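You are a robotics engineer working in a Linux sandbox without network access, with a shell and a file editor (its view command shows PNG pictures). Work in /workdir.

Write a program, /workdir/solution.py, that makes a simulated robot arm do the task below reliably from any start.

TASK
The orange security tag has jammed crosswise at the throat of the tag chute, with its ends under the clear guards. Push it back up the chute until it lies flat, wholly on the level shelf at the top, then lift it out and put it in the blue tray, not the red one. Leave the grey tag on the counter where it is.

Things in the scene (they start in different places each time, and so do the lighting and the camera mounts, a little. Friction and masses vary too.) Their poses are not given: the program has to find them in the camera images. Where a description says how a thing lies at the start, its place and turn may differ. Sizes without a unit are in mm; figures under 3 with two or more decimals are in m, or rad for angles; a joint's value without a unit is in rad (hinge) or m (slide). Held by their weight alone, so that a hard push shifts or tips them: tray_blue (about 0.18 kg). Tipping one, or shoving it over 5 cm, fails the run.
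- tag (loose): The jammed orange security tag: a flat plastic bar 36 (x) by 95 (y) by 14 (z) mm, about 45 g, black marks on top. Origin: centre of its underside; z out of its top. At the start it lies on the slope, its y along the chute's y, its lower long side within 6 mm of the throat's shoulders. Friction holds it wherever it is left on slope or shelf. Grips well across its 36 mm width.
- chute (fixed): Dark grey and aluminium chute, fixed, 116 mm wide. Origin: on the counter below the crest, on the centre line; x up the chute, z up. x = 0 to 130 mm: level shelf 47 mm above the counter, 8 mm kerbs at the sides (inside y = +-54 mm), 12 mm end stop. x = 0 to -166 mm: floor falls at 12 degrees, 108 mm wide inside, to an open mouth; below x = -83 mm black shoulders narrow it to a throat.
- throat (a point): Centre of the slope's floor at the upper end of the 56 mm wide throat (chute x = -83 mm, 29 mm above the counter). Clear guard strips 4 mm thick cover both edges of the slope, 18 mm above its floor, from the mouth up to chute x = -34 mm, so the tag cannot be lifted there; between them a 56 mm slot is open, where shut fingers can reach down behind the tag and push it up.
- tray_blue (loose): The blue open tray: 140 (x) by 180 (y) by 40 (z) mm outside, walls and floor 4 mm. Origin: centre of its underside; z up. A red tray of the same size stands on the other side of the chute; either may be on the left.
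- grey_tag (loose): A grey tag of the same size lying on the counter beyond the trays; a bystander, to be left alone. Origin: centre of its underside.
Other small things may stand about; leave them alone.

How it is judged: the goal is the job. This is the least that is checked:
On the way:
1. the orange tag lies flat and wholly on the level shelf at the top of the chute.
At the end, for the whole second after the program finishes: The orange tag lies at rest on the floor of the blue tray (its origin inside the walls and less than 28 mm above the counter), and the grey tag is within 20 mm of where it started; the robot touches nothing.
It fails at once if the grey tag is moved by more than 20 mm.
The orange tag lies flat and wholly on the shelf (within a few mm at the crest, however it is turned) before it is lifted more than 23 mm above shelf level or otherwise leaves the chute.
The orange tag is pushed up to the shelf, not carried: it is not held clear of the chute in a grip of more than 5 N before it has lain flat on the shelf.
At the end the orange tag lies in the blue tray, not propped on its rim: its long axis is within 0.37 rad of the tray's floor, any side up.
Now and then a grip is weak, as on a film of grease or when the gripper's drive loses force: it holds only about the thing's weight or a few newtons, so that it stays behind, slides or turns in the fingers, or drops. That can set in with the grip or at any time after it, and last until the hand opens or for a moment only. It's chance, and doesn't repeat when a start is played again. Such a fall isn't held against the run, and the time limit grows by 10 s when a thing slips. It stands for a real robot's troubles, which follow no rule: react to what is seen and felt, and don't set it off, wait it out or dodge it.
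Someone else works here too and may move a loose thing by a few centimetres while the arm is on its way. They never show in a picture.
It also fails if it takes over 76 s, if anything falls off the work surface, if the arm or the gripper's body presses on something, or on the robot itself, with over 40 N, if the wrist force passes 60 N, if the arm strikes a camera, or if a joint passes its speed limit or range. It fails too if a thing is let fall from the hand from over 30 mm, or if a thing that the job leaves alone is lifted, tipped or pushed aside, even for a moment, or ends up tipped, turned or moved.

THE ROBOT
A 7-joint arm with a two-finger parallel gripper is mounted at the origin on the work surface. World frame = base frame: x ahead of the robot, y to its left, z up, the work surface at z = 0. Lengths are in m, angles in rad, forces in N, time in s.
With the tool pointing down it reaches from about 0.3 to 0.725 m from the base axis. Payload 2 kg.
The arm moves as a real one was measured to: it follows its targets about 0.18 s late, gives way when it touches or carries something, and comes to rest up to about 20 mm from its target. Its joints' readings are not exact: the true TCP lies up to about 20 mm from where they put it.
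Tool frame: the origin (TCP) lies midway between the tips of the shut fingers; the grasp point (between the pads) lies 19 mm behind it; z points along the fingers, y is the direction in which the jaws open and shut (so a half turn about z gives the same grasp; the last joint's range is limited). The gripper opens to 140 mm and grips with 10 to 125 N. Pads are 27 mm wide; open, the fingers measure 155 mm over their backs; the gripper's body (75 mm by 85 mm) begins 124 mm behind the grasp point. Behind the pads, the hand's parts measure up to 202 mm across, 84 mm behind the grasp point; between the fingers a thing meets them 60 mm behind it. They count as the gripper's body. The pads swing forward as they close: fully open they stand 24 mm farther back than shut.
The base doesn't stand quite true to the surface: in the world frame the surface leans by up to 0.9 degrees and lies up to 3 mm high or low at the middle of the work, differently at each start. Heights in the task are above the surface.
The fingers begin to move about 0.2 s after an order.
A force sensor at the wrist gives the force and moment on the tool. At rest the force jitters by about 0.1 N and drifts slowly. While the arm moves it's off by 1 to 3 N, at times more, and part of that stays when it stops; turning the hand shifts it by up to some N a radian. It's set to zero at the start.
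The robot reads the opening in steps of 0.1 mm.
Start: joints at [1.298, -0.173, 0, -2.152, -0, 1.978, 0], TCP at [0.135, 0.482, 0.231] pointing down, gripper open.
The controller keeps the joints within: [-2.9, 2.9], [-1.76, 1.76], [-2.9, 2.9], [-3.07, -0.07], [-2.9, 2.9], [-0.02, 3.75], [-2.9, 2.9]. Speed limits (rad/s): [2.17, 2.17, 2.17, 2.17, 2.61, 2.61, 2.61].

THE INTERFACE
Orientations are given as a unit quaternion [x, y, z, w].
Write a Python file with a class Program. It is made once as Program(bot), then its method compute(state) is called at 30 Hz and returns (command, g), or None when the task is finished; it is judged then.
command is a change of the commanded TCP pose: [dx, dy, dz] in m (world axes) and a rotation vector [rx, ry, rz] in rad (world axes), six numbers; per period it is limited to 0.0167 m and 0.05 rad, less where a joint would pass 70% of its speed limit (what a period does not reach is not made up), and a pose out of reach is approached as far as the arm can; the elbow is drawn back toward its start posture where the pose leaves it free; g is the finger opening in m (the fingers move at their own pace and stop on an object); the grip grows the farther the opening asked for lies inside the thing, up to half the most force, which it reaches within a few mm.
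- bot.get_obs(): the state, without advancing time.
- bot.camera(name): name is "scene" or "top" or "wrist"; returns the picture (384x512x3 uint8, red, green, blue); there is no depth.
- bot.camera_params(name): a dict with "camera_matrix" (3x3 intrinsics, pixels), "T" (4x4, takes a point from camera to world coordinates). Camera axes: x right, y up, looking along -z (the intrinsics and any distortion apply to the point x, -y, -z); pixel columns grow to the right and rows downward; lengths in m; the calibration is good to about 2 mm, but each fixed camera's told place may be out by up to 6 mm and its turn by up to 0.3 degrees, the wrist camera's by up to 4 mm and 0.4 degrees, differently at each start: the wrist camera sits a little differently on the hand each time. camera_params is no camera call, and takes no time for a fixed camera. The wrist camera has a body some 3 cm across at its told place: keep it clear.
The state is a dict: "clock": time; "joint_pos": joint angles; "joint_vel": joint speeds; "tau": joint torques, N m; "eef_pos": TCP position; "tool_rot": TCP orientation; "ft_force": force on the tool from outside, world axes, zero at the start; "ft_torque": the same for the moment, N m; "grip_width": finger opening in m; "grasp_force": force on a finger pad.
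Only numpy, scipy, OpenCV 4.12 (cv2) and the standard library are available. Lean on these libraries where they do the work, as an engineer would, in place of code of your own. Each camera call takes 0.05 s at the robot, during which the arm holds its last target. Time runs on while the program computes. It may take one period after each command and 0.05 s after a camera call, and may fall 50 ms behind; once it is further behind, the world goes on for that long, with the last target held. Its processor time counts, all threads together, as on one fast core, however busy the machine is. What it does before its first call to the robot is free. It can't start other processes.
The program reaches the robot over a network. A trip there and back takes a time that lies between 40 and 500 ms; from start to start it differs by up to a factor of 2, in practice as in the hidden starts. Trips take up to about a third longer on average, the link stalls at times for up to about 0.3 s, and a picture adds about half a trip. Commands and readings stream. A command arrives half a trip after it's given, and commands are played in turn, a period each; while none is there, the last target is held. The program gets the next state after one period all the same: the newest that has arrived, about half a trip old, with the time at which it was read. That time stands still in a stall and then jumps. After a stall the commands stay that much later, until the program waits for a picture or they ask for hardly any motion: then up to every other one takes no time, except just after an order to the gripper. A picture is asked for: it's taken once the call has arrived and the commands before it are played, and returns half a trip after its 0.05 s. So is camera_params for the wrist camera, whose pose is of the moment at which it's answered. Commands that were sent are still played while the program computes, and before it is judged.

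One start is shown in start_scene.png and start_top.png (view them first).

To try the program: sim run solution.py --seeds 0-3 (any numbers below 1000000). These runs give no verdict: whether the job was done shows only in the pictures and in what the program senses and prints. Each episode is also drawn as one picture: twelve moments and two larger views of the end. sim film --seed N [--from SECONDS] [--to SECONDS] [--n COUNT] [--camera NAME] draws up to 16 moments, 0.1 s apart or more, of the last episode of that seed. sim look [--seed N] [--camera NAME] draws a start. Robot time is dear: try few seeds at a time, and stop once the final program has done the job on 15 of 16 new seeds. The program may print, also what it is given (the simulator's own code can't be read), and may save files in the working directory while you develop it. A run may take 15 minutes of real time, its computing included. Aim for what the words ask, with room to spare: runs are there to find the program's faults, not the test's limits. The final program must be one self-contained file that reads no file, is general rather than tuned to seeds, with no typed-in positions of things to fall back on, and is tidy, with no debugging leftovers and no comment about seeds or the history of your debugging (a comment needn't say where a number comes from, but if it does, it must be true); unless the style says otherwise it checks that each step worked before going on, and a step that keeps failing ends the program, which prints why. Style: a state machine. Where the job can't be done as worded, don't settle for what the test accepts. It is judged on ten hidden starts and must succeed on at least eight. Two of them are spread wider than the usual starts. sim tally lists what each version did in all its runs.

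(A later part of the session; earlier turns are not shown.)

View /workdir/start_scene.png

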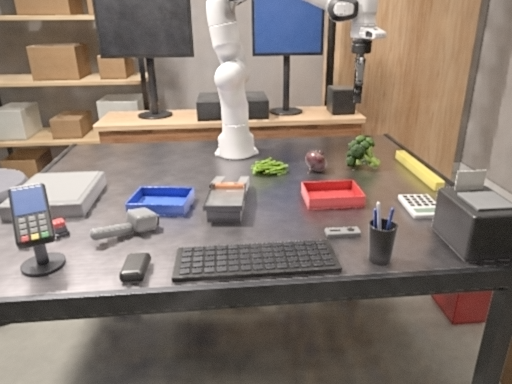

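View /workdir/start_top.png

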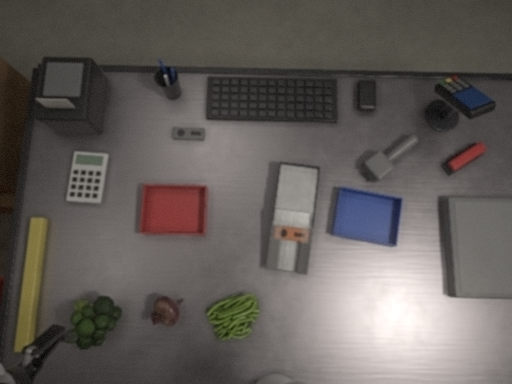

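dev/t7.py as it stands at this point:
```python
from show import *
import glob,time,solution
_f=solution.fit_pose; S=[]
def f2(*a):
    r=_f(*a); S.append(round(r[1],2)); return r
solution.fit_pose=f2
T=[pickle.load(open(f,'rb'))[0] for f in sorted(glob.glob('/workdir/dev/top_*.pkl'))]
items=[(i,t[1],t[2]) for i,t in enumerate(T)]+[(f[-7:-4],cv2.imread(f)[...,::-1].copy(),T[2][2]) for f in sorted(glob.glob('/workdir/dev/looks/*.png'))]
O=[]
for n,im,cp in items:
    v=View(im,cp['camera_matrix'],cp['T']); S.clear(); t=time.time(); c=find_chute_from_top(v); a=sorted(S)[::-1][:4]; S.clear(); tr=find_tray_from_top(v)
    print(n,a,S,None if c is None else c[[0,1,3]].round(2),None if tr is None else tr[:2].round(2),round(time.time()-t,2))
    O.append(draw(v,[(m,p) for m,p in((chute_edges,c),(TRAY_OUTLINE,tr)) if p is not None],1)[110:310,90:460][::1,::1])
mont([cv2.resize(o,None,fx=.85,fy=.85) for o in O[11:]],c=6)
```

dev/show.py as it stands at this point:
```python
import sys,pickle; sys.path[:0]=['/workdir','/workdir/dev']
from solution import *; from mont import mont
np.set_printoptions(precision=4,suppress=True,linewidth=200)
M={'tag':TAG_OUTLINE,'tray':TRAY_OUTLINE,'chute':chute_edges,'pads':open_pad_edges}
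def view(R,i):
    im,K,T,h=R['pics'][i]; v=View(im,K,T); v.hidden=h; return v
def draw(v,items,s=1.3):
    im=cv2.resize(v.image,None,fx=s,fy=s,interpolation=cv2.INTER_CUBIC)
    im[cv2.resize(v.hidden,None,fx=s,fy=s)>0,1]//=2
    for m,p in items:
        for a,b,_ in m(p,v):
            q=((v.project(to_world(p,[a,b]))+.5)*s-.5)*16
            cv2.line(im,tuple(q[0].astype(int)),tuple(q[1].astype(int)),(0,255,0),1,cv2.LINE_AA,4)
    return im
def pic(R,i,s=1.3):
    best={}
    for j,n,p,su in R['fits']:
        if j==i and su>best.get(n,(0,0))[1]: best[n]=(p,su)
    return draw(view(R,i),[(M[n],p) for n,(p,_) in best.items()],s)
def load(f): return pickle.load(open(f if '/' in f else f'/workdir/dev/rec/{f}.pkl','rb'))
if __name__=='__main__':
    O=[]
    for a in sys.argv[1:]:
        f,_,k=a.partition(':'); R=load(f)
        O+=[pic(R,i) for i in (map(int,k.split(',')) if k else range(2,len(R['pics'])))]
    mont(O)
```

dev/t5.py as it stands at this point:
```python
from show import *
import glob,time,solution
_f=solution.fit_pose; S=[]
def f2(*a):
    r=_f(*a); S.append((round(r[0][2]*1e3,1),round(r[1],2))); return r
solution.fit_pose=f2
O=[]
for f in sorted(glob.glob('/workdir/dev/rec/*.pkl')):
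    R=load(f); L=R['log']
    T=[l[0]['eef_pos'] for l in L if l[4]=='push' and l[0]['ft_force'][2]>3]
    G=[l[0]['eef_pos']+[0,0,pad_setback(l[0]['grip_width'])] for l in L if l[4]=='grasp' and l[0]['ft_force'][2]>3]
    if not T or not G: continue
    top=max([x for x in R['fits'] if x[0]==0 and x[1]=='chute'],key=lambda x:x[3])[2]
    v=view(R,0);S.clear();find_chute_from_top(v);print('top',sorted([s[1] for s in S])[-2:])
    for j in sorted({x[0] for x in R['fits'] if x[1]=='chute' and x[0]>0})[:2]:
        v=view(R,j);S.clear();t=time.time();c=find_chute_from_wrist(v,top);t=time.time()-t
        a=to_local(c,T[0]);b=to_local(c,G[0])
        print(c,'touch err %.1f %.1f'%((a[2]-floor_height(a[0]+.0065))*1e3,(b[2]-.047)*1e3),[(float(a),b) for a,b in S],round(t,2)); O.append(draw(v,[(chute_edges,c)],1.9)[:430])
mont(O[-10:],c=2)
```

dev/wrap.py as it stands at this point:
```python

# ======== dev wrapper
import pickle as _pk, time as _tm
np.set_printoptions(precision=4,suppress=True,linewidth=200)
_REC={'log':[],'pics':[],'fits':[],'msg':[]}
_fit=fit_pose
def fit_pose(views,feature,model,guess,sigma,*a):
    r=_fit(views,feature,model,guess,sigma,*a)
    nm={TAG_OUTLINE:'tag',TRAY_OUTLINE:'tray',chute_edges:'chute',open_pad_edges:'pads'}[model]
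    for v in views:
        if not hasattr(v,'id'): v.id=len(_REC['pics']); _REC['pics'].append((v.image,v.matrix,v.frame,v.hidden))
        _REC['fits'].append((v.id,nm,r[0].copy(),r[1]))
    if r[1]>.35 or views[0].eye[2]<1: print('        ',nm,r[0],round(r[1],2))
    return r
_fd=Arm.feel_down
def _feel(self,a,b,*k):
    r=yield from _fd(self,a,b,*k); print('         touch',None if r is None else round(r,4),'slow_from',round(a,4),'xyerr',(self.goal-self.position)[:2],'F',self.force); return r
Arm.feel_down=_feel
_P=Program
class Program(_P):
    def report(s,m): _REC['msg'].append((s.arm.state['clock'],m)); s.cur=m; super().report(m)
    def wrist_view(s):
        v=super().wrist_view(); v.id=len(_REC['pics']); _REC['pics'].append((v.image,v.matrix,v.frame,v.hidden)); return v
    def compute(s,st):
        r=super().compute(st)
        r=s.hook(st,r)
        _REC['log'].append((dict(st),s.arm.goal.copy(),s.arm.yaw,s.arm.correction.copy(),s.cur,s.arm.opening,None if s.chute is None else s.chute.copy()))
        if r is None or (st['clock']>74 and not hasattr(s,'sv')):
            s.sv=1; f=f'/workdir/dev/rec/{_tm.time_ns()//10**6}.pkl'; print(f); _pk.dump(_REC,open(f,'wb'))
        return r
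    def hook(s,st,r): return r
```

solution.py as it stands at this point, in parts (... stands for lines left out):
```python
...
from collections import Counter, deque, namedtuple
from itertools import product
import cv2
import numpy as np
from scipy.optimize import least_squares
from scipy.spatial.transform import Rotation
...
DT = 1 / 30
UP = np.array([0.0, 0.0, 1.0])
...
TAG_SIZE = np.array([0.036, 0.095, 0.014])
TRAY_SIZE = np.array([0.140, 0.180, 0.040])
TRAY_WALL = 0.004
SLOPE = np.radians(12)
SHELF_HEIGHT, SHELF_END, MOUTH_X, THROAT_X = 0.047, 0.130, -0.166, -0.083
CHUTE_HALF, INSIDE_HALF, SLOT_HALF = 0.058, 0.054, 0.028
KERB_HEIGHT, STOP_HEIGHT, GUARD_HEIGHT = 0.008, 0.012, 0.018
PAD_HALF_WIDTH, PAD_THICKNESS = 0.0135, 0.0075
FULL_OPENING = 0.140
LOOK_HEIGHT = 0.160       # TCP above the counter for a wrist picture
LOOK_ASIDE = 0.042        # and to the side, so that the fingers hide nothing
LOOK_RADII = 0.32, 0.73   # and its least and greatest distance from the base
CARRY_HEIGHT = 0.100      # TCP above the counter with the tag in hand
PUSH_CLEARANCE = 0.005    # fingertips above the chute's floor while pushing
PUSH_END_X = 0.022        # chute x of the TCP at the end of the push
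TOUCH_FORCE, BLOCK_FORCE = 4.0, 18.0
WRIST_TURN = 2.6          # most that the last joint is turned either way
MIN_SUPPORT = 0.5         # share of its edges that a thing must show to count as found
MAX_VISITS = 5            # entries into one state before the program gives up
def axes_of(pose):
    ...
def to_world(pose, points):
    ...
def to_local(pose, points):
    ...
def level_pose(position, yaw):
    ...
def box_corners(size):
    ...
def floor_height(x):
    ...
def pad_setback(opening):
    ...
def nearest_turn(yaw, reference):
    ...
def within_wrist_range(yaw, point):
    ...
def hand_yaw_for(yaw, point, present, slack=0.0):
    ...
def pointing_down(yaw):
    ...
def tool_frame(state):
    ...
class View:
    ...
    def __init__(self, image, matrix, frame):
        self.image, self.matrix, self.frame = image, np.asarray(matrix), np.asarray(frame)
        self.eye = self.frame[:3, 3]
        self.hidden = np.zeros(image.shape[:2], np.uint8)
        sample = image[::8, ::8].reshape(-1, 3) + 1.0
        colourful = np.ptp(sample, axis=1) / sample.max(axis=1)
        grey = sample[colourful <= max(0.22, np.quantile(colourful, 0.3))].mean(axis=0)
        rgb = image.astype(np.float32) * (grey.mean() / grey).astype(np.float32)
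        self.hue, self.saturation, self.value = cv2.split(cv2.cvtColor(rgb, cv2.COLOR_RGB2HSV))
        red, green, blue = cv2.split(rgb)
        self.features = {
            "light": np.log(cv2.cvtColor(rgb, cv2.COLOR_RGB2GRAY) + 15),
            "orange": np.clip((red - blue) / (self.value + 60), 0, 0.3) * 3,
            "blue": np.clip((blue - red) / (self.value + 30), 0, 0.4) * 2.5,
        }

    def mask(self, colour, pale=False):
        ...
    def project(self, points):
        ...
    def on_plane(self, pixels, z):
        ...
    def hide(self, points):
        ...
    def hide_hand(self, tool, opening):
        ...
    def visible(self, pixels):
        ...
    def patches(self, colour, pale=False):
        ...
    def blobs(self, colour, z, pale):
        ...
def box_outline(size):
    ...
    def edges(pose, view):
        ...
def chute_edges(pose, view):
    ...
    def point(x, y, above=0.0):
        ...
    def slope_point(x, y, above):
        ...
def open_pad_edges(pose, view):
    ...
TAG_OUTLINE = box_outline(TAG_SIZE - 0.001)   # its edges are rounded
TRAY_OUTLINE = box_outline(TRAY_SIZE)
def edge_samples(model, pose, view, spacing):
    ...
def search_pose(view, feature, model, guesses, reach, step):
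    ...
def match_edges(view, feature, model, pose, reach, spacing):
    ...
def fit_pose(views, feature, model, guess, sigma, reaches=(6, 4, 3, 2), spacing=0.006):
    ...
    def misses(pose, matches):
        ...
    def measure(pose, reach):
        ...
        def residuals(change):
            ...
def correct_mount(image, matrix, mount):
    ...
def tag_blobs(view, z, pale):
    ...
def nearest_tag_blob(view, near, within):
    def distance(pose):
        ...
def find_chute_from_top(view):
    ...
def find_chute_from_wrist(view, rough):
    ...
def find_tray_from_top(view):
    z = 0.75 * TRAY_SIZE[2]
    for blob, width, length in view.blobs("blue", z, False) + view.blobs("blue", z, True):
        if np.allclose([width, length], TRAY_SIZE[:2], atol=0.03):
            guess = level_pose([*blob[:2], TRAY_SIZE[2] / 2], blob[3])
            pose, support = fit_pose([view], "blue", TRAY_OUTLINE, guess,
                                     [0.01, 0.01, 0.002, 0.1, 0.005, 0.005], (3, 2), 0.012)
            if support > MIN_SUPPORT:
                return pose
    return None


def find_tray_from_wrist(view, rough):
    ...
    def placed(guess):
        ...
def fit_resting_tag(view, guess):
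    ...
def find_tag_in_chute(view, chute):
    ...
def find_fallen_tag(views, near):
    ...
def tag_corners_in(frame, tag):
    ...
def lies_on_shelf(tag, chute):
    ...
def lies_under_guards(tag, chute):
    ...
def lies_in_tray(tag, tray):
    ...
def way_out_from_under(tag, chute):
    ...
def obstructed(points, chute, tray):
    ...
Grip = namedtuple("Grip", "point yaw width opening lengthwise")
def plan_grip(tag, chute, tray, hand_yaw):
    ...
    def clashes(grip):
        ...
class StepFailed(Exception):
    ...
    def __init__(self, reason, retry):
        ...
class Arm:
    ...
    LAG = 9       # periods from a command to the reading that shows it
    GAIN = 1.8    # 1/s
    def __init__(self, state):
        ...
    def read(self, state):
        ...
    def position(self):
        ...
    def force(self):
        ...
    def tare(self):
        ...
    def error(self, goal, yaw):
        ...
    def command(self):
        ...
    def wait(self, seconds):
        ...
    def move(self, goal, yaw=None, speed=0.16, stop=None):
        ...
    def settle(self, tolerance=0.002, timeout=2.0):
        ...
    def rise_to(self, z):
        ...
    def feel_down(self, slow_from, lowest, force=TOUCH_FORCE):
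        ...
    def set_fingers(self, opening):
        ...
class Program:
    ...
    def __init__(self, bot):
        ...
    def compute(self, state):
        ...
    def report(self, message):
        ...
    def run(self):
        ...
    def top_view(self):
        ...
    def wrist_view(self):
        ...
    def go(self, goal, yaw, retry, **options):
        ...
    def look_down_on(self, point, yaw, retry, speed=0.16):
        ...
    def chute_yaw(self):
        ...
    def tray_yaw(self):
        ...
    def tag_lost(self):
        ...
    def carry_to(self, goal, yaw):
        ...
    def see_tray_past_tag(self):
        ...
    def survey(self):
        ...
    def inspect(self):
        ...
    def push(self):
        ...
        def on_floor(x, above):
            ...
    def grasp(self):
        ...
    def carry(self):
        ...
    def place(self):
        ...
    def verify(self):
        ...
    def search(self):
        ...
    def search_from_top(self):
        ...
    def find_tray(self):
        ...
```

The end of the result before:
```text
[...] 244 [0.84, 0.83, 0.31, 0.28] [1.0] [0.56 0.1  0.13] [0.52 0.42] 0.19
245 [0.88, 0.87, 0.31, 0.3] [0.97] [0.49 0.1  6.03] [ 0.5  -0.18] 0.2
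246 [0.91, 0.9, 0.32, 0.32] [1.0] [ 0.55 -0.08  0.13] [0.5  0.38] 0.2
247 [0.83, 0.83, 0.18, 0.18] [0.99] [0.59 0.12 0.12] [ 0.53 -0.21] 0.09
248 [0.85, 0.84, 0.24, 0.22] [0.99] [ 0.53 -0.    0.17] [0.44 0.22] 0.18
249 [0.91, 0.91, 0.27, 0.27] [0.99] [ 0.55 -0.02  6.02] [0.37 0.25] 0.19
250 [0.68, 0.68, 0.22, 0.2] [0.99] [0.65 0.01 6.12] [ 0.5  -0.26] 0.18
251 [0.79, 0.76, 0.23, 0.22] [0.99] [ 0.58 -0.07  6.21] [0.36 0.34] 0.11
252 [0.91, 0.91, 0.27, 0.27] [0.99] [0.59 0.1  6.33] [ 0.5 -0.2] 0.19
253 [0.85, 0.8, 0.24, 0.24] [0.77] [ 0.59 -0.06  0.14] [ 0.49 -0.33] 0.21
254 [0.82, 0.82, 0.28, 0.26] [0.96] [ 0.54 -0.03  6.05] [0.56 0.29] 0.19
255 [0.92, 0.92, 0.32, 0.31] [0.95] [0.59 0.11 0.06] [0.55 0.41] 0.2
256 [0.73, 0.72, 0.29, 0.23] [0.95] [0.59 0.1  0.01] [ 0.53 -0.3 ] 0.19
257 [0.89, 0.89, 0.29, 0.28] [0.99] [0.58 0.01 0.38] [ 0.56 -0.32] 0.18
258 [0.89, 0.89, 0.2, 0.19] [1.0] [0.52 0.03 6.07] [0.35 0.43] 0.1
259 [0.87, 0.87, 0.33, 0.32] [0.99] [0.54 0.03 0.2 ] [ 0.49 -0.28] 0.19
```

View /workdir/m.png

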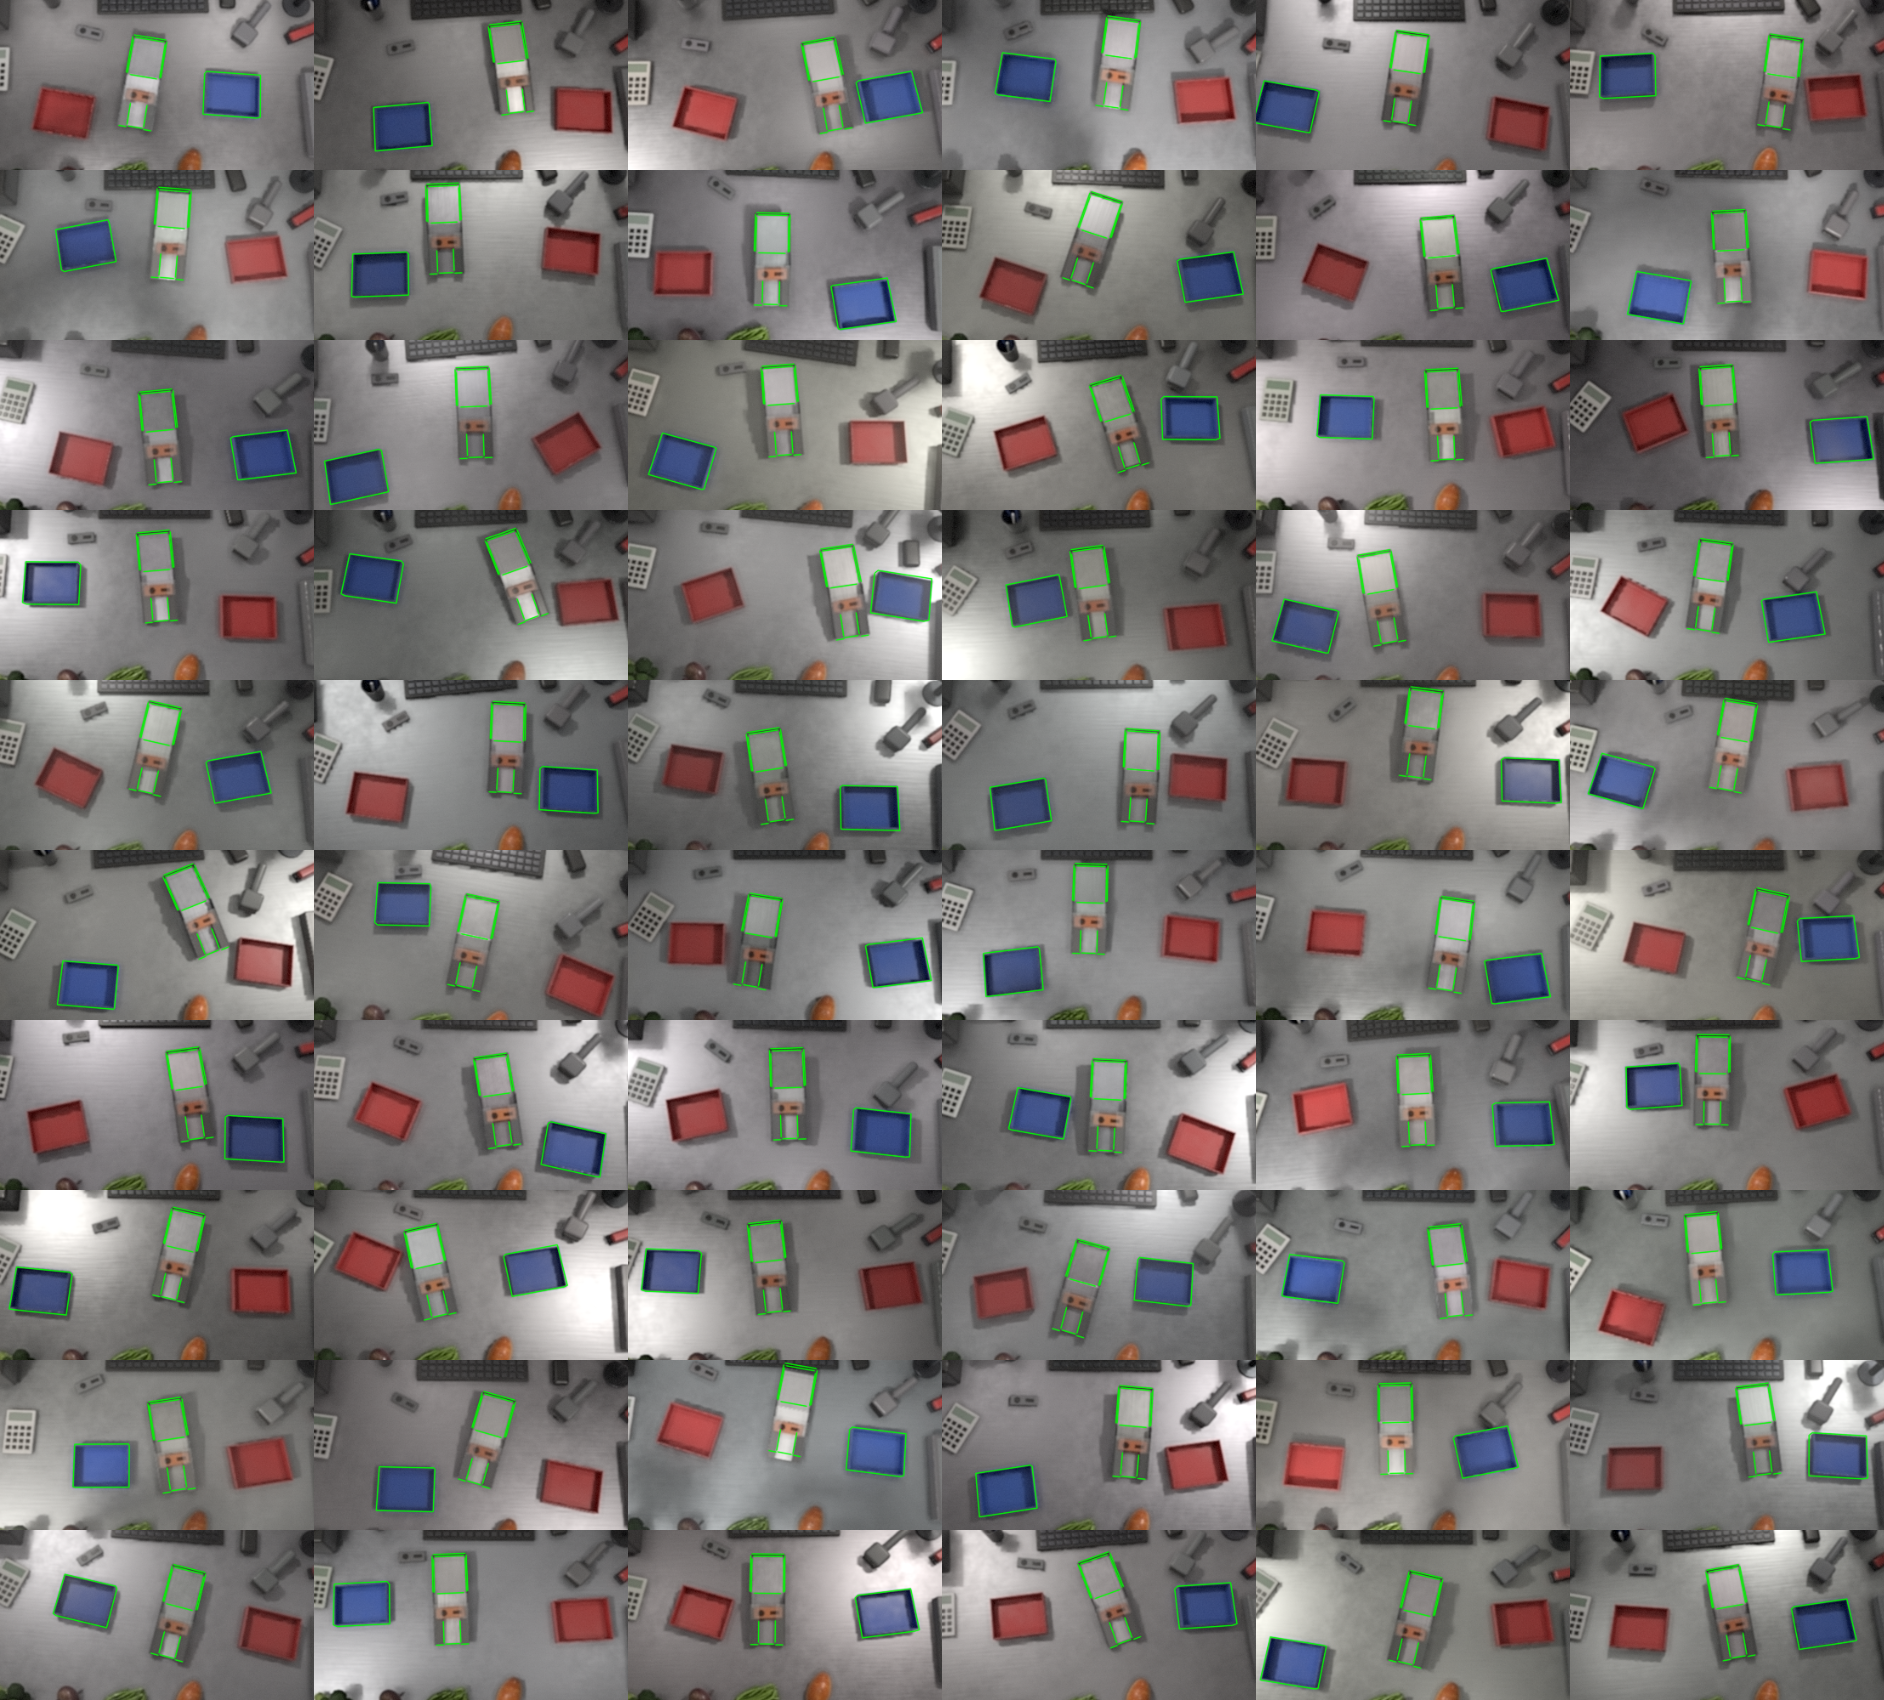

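```bash
cd /workdir; python3 - <<'E'
s=open('solution.py').read()
def rep(a,b,n=1):
    global s
    assert s.count(a)==n,(a,s.count(a)); s=s.replace(a,b)
rep('''        rgb = image.astype(np.float32) * (grey.mean() / grey).astype(np.float32)
''','''        gain = (grey.mean() / grey).astype(np.float32)
        rgb = np.minimum(image * gain, 255 * gain.min())   # overexposed stays white
''')
rep("0.005, 0.005], (3, 2), 0.012)","0.005, 0.005], (5, 3, 2), 0.012)")
open('solution.py','w').write(s)
E
python3 dev/t7.py | awk -F'[][]' '{split($2,a,","); print a[1],$4}' | sort -k2 | head -4;  python3 dev/t7.py | grep -c None
cat > dev/t8.py <<'E'
from show import *
import glob
n=0;bad=0
for f in sorted(glob.glob('/workdir/dev/rec/*.pkl')):
    R=load(f); best={}
    for j,nm,p,s in R['fits']:
        if j>1 and s>best.get((j,nm),(0,0))[1]: best[j,nm]=(p,s)
    for (j,nm),(p,s) in best.items():
        v=view(R,j)
        if nm=='tray': q=find_tray_from_wrist(v,p+[.03,-.03,.005,.1,0,0])
        elif nm=='tag':
            q=nearest_tag_blob(v,p+[.01,.01,0,0,0,0],.1)
            if (j,'chute') in best: q=find_tag_in_chute(v,best[j,'chute'][0])
        else: continue
        n+=1
        if q is None or np.linalg.norm(q[:2]-p[:2])>.005: bad+=1;print(f[-10:],j,nm,round(s,2),None if q is None else (q-p)[:3])
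print(n,bad)
E
python3 dev/t8.py
cat solution.py dev/wrap.py | sed 's/if r\[1\]>.35 or views\[0\].eye\[2\]<1/if nm!="chute" or r[1]>.6/' > dev/run.py; sim run dev/run.py --seeds 110,220 | grep -v drawn
```

```text
0.85 0.75
0.87 0.81
0.88 0.86
0.83 0.91
0
163998.pkl 7 tag 0.73 [-0.0002  0.0072  0.    ]
163998.pkl 8 tag 0.73 [0.0008 0.0066 0.    ]
163998.pkl 9 tag 0.65 [0.0009 0.0131 0.    ]
284850.pkl 7 tag 0.73 [-0.0007  0.0076  0.    ]
284850.pkl 8 tag 0.73 [0.0002 0.0069 0.    ]
284850.pkl 9 tag 0.66 [0.0002 0.0133 0.    ]
163 6
seed 110: ran (43.16 s, 1.02 s of it while the program computed)
  peaks (forces smoothed over 0.04 s; joint_speed as a share of its limit): {'wrist_N': 6.44, 'joint_speed': 0.3}
  printed:
      0.0 s  survey
             chute [ 0.5383 -0.0642  0.0005 -0.0102  0.0004  0.0006] 0.9
             chute [ 0.5383 -0.0641  0.0005 -0.0116  0.0004  0.0006] 0.9
             tray [ 0.4936 -0.3412  0.0176  3.073   0.0007 -0.0012] 0.81
             pads [ 0.0025 -0.0009 -0.0013  0.0005  0.     -0.    ] 0.98
      0.0 s  inspect
             chute [ 0.5614 -0.0778  0.0082 -0.0178 -0.0152 -0.0012] 0.85
             chute [ 0.5614 -0.0778  0.0082 -0.0178 -0.0152 -0.0012] 0.85
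             chute [ 0.5604 -0.078   0.0103 -0.0165 -0.0033 -0.0027] 0.8
             tag [ 0.4955 -0.0757  0.0476  0.0054 -0.2094  0.    ] 0.95
      5.3 s  push
             touch 0.0292 slow_from 0.0419 xyerr [-0.001   0.0001] F [-2.9408  0.3736  6.0749]
     17.6 s  inspect
             chute [ 0.5653 -0.0771 -0.0014 -0.0109  0.     -0.0006] 0.67
             chute [ 0.5611 -0.0801  0.0077 -0.0083 -0.0134 -0.0028] 0.78
             chute [ 0.5611 -0.08    0.0077 -0.0101 -0.0136 -0.0027] 0.79
             chute [ 0.5601 -0.0796  0.0101 -0.0158 -0.0002 -0.0028] 0.77
             chute [ 0.5599 -0.0802  0.0103 -0.0085 -0.001  -0.0037] 0.74
             tag [ 0.6161 -0.0779  0.064  -0.0168 -0.0001  0.0002] 1.0
     20.5 s  grasp
             tag [ 0.6143 -0.0761  0.065  -0.018  -0.0001  0.    ] 1.0
             touch 0.05 slow_from 0.0604 xyerr [ 0.0001 -0.0001] F [-2.353   0.3785  4.1253]
     28.5 s  carry
             tray [ 0.5086 -0.3564  0.0261  3.0376  0.001   0.0032] 1.0
     31.9 s  place
             tray [ 0.5086 -0.3563  0.0244  3.0362  0.0018  0.0152] 0.98
             touch 0.009 slow_from 0.0164 xyerr [-0.0003  0.0002] F [-0.8623  0.3083  4.1902]
     38.8 s  verify
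             tray [ 0.5077 -0.3587  0.0261  3.0333  0.      0.0038] 1.0
             tag [ 0.5081 -0.357   0.0174  3.0439  0.      0.    ] 1.0
     41.5 s  done: the tag lies in the blue tray
    /workdir/dev/rec/1799215806436.pkl
seed 220: ran (45.32 s, 0.98 s of it while the program computed)
  peaks (forces smoothed over 0.04 s; joint_speed as a share of its limit): {'wrist_N': 5.59, 'joint_speed': 0.35}
  printed:
      0.0 s  survey
             chute [ 0.5689 -0.1502 -0.0002  0.2521  0.0005  0.0004] 0.87
             chute [ 0.5689 -0.1502 -0.0002  0.2523  0.0005  0.0004] 0.87
             tray [ 0.5599 -0.3557  0.0183  3.0713  0.0005 -0.0005] 0.88
             pads [-0.0005  0.0021  0.0016  0.0015 -0.     -0.    ] 0.98
      0.0 s  inspect
             chute [ 0.5769 -0.1704  0.0037  0.2293 -0.0105 -0.0008] 0.86
             chute [ 0.576  -0.1708  0.006   0.2304  0.0028 -0.0021] 0.8
             chute [ 0.576  -0.1708  0.006   0.2306  0.0029 -0.002 ] 0.8
             chute [ 0.5759 -0.1708  0.006   0.2306  0.0029 -0.002 ] 0.8
             tag [ 0.5127 -0.1854  0.0426  0.2707 -0.2094 -0.    ] 0.96
      5.4 s  push
             touch 0.0242 slow_from 0.0378 xyerr [-0.0001  0.    ] F [-2.1595  1.0662  5.4805]
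     18.1 s  inspect
             chute [ 0.5811 -0.1679 -0.0075  0.2334 -0.0006 -0.0012] 0.72
             chute [ 0.581  -0.168  -0.0073  0.2333 -0.0005 -0.0013] 0.72
             chute [ 0.5769 -0.1715  0.0032  0.2294 -0.0071 -0.0009] 0.7
             chute [ 0.576  -0.172   0.0054  0.2309  0.0033 -0.0021] 0.65
             chute [ 0.5759 -0.172   0.0056  0.2306  0.0042 -0.0025] 0.67
             tag [ 0.6327 -0.1609  0.049   0.2304  0.      0.0002] 0.83
     21.1 s  grasp
             tag [ 0.6284 -0.1554  0.0533  0.2281 -0.      0.0004] 0.89
             tag [ 0.629  -0.1572  0.0567  0.2281 -0.0001  0.0006] 1.0
             touch 0.0447 slow_from 0.0497 xyerr [-0.0004  0.0003] F [-1.4409  0.2749  4.3099]
     31.9 s  carry
             tray [ 0.5601 -0.3765  0.0202  3.0342  0.0011  0.004 ] 1.0
     35.1 s  place
             tray [ 0.5601 -0.3759  0.0191  3.0348  0.0007  0.0132] 0.97
             touch 0.0055 slow_from 0.0111 xyerr [-0.0004  0.0003] F [-0.7869  0.72    4.1384]
     41.2 s  verify
             tray [ 0.5589 -0.3779  0.0211  3.0308 -0.0006 -0.0005] 1.0
             tag [ 0.5588 -0.3807  0.0117  3.0237  0.      0.    ] 1.0
     43.6 s  done: the tag lies in the blue tray
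    /workdir/dev/rec/1799215809518.pkl
2 run
```

```bash
cd /workdir; for r in 300-307 308-315; do sim run solution.py --seeds $r | grep -v -e drawn -e printed: | grep -E '^seed|peaks|failed|giving|done|rror' | sed 's/(forces smoothed[^)]*)//'; done; sim tally | tail -1
python3 -c "
import cv2,glob,numpy as np
I=[cv2.resize(cv2.imread(glob.glob(f'pics/film_*_{s}.png')[0])[675:],(640,240)) for s in range(300,316)]
I+=[I[0]*0]*2
cv2.imwrite('m.png',np.vstack([np.hstack(I[k:k+3]) for k in range(0,18,3)]))"
```

View /workdir/m.png

```text
seed 300: ran (39.78 s, 0.93 s of it while the program computed)
  peaks : {'wrist_N': 6.49, 'joint_speed': 0.28}
     38.2 s  done: the tag lies in the blue tray
seed 301: ran (41.1 s, 0.97 s of it while the program computed)
  peaks : {'wrist_N': 6.93, 'joint_speed': 0.35}; upsets: ['tray_blue was moved 23 mm at 28.3 s']
     39.5 s  done: the tag lies in the blue tray
seed 302: ran (41.34 s, 0.88 s of it while the program computed)
  peaks : {'wrist_N': 6.95, 'joint_speed': 0.31}; upsets: ['tray_blue was moved 35 mm at 2.4 s']
     39.6 s  done: the tag lies in the blue tray
seed 303: ran (45.51 s, 0.84 s of it while the program computed)
  peaks : {'wrist_N': 5.95, 'joint_speed': 0.28}
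     43.9 s  done: the tag lies in the blue tray
seed 304: ran (40.87 s, 0.87 s of it while the program computed)
  peaks : {'wrist_N': 6.29, 'joint_speed': 0.32}
     39.3 s  done: the tag lies in the blue tray
seed 305: ran (39.51 s, 0.91 s of it while the program computed)
  peaks : {'wrist_N': 6.45, 'joint_speed': 0.31}; upsets: ['tray_blue was moved 32 mm at 27.4 s']
     37.9 s  done: the tag lies in the blue tray
seed 306: ran (45.83 s, 0.96 s of it while the program computed)
  peaks : {'wrist_N': 6.44, 'joint_speed': 0.34}; upsets: ['tray_blue was moved 31 mm at 34.0 s']
     44.3 s  done: the tag lies in the blue tray
seed 307: ran (41.63 s, 0.9 s of it while the program computed)
  peaks : {'wrist_N': 5.49, 'joint_speed': 0.35}
     40.0 s  done: the tag lies in the blue tray
seed 308: ran (55.15 s, 1.03 s of it while the program computed)
  peaks : {'wrist_N': 5.55, 'joint_speed': 0.3}; upsets: ['tray_blue was moved 21 mm at 41.3 s']
     27.3 s  carry failed: the tag slipped out of the fingers
     53.6 s  done: the tag lies in the blue tray
seed 309: ran (40.2 s, 0.88 s of it while the program computed)
  peaks : {'wrist_N': 5.49, 'joint_speed': 0.32}
     38.5 s  done: the tag lies in the blue tray
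seed 310: ran (41.61 s, 0.92 s of it while the program computed)
  peaks : {'wrist_N': 7.91, 'joint_speed': 0.34}
     40.0 s  done: the tag lies in the blue tray
seed 311: ran (39.53 s, 0.97 s of it while the program computed)
  peaks : {'wrist_N': 6.39, 'joint_speed': 0.33}
     37.9 s  done: the tag lies in the blue tray
seed 312: ran (37.46 s, 0.89 s of it while the program computed)
  peaks : {'wrist_N': 6.69, 'joint_speed': 0.24}; upsets: ['tray_blue was moved 31 mm at 26.2 s']
     35.9 s  done: the tag lies in the blue tray
seed 313: ran (41.08 s, 0.96 s of it while the program computed)
  peaks : {'wrist_N': 6.04, 'joint_speed': 0.29}; upsets: ['tray_blue was moved 16 mm at 28.1 s']
     39.5 s  done: the tag lies in the blue tray
seed 314: ran (42.48 s, 0.95 s of it while the program computed)
  peaks : {'wrist_N': 5.86, 'joint_speed': 0.31}; upsets: ['tray_blue was moved 18 mm at 30.0 s']
     40.9 s  done: the tag lies in the blue tray
seed 315: ran (41.36 s, 0.8 s of it while the program computed)
  peaks : {'wrist_N': 6.46, 'joint_speed': 0.33}
     39.8 s  done: the tag lies in the blue tray
version 10, solution.py as it stands: 16 runs, on seeds 300-315; peak wrist force 8 N, highest fall 4 mm, largest shift of a thing to be left alone 0 mm
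```

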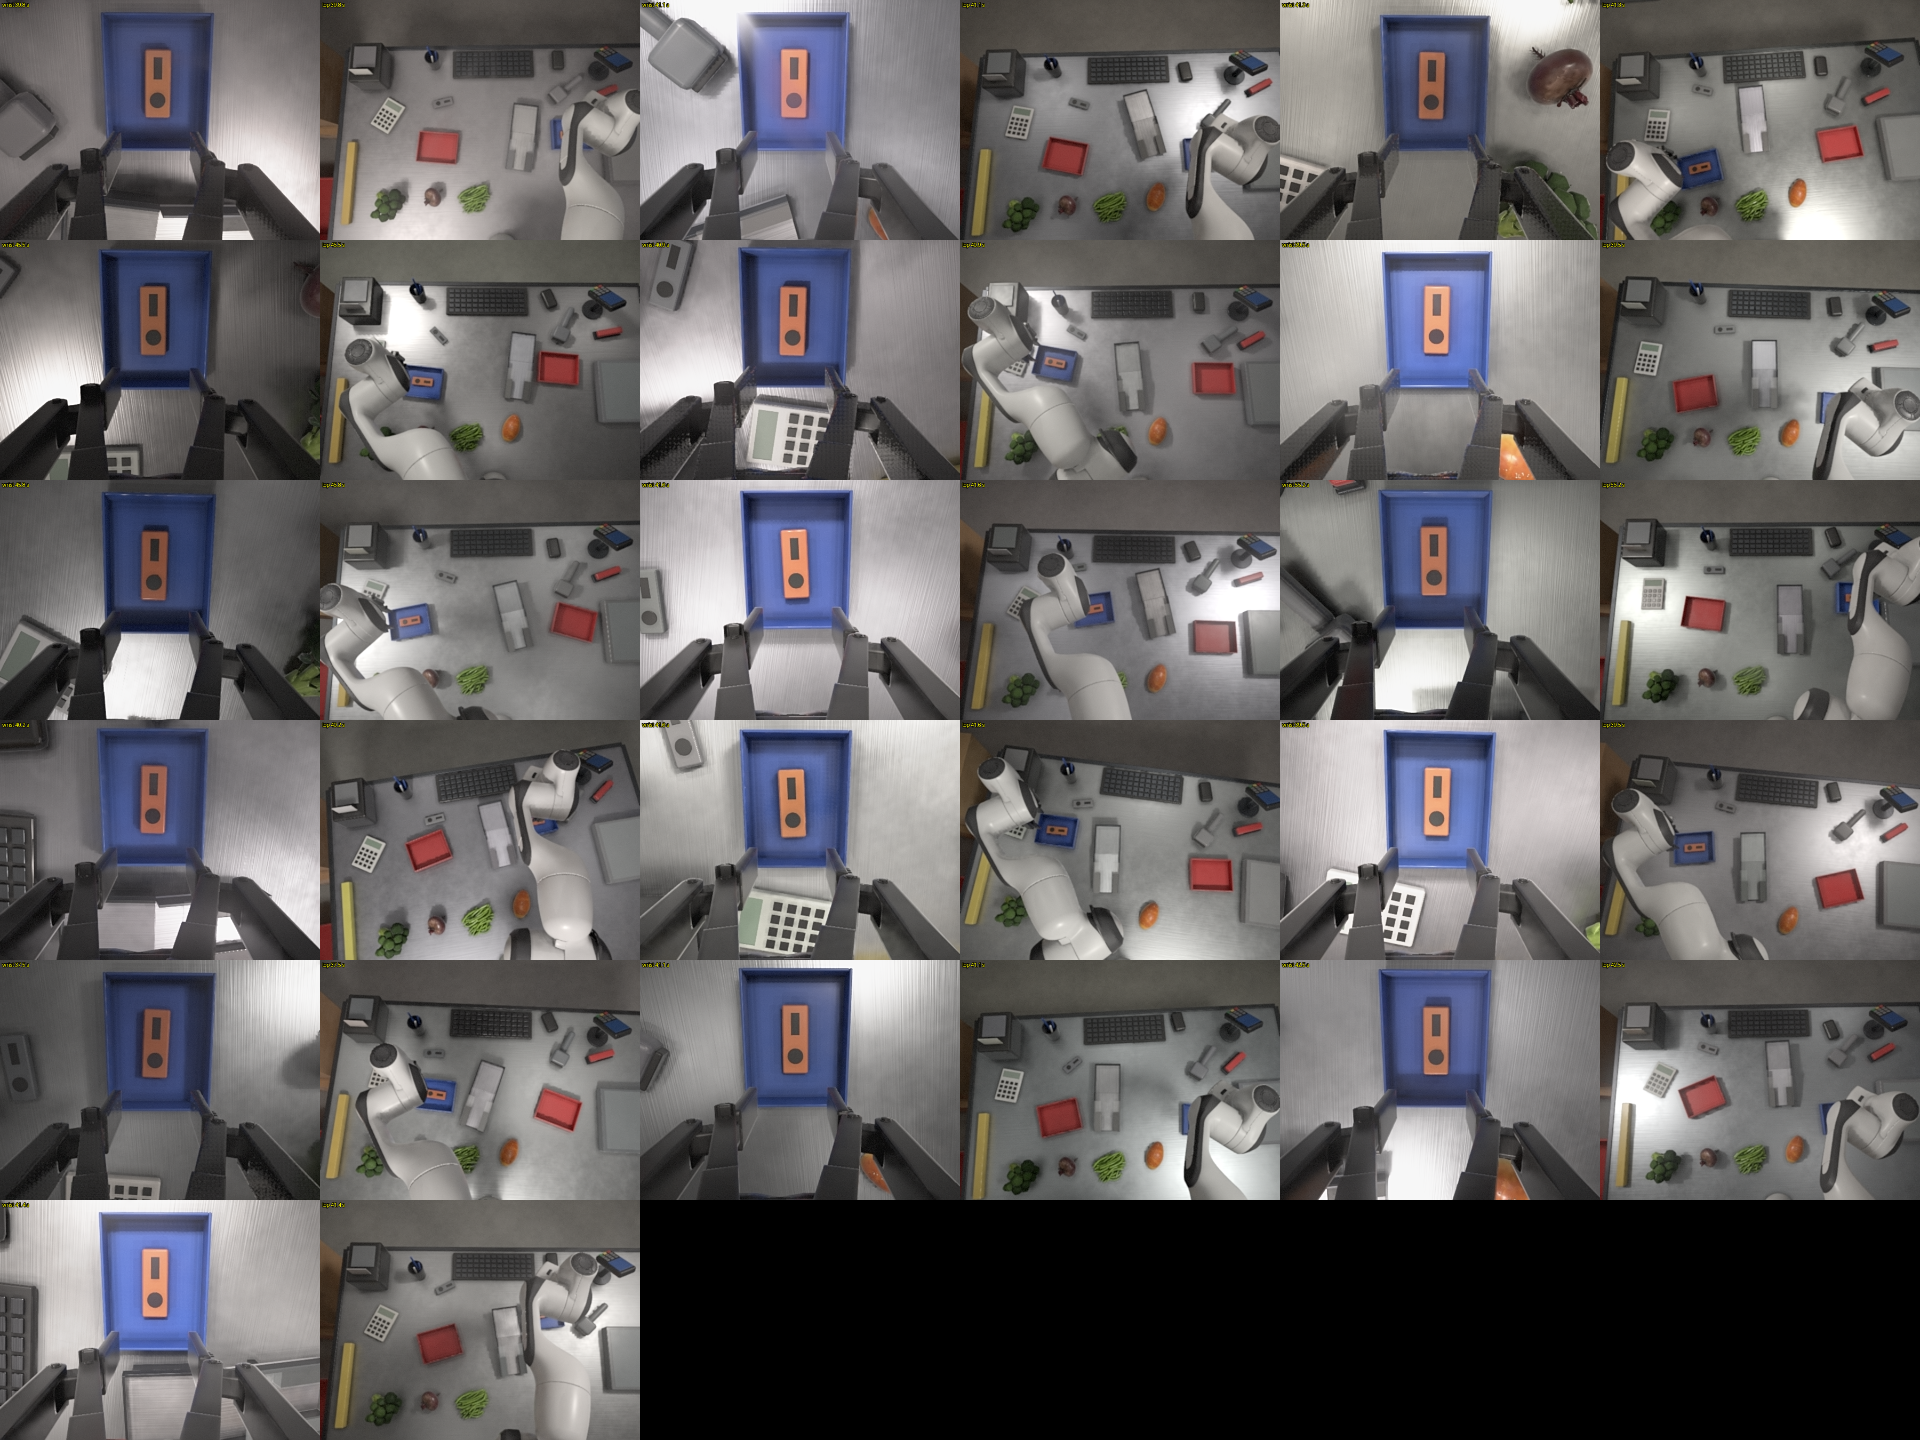

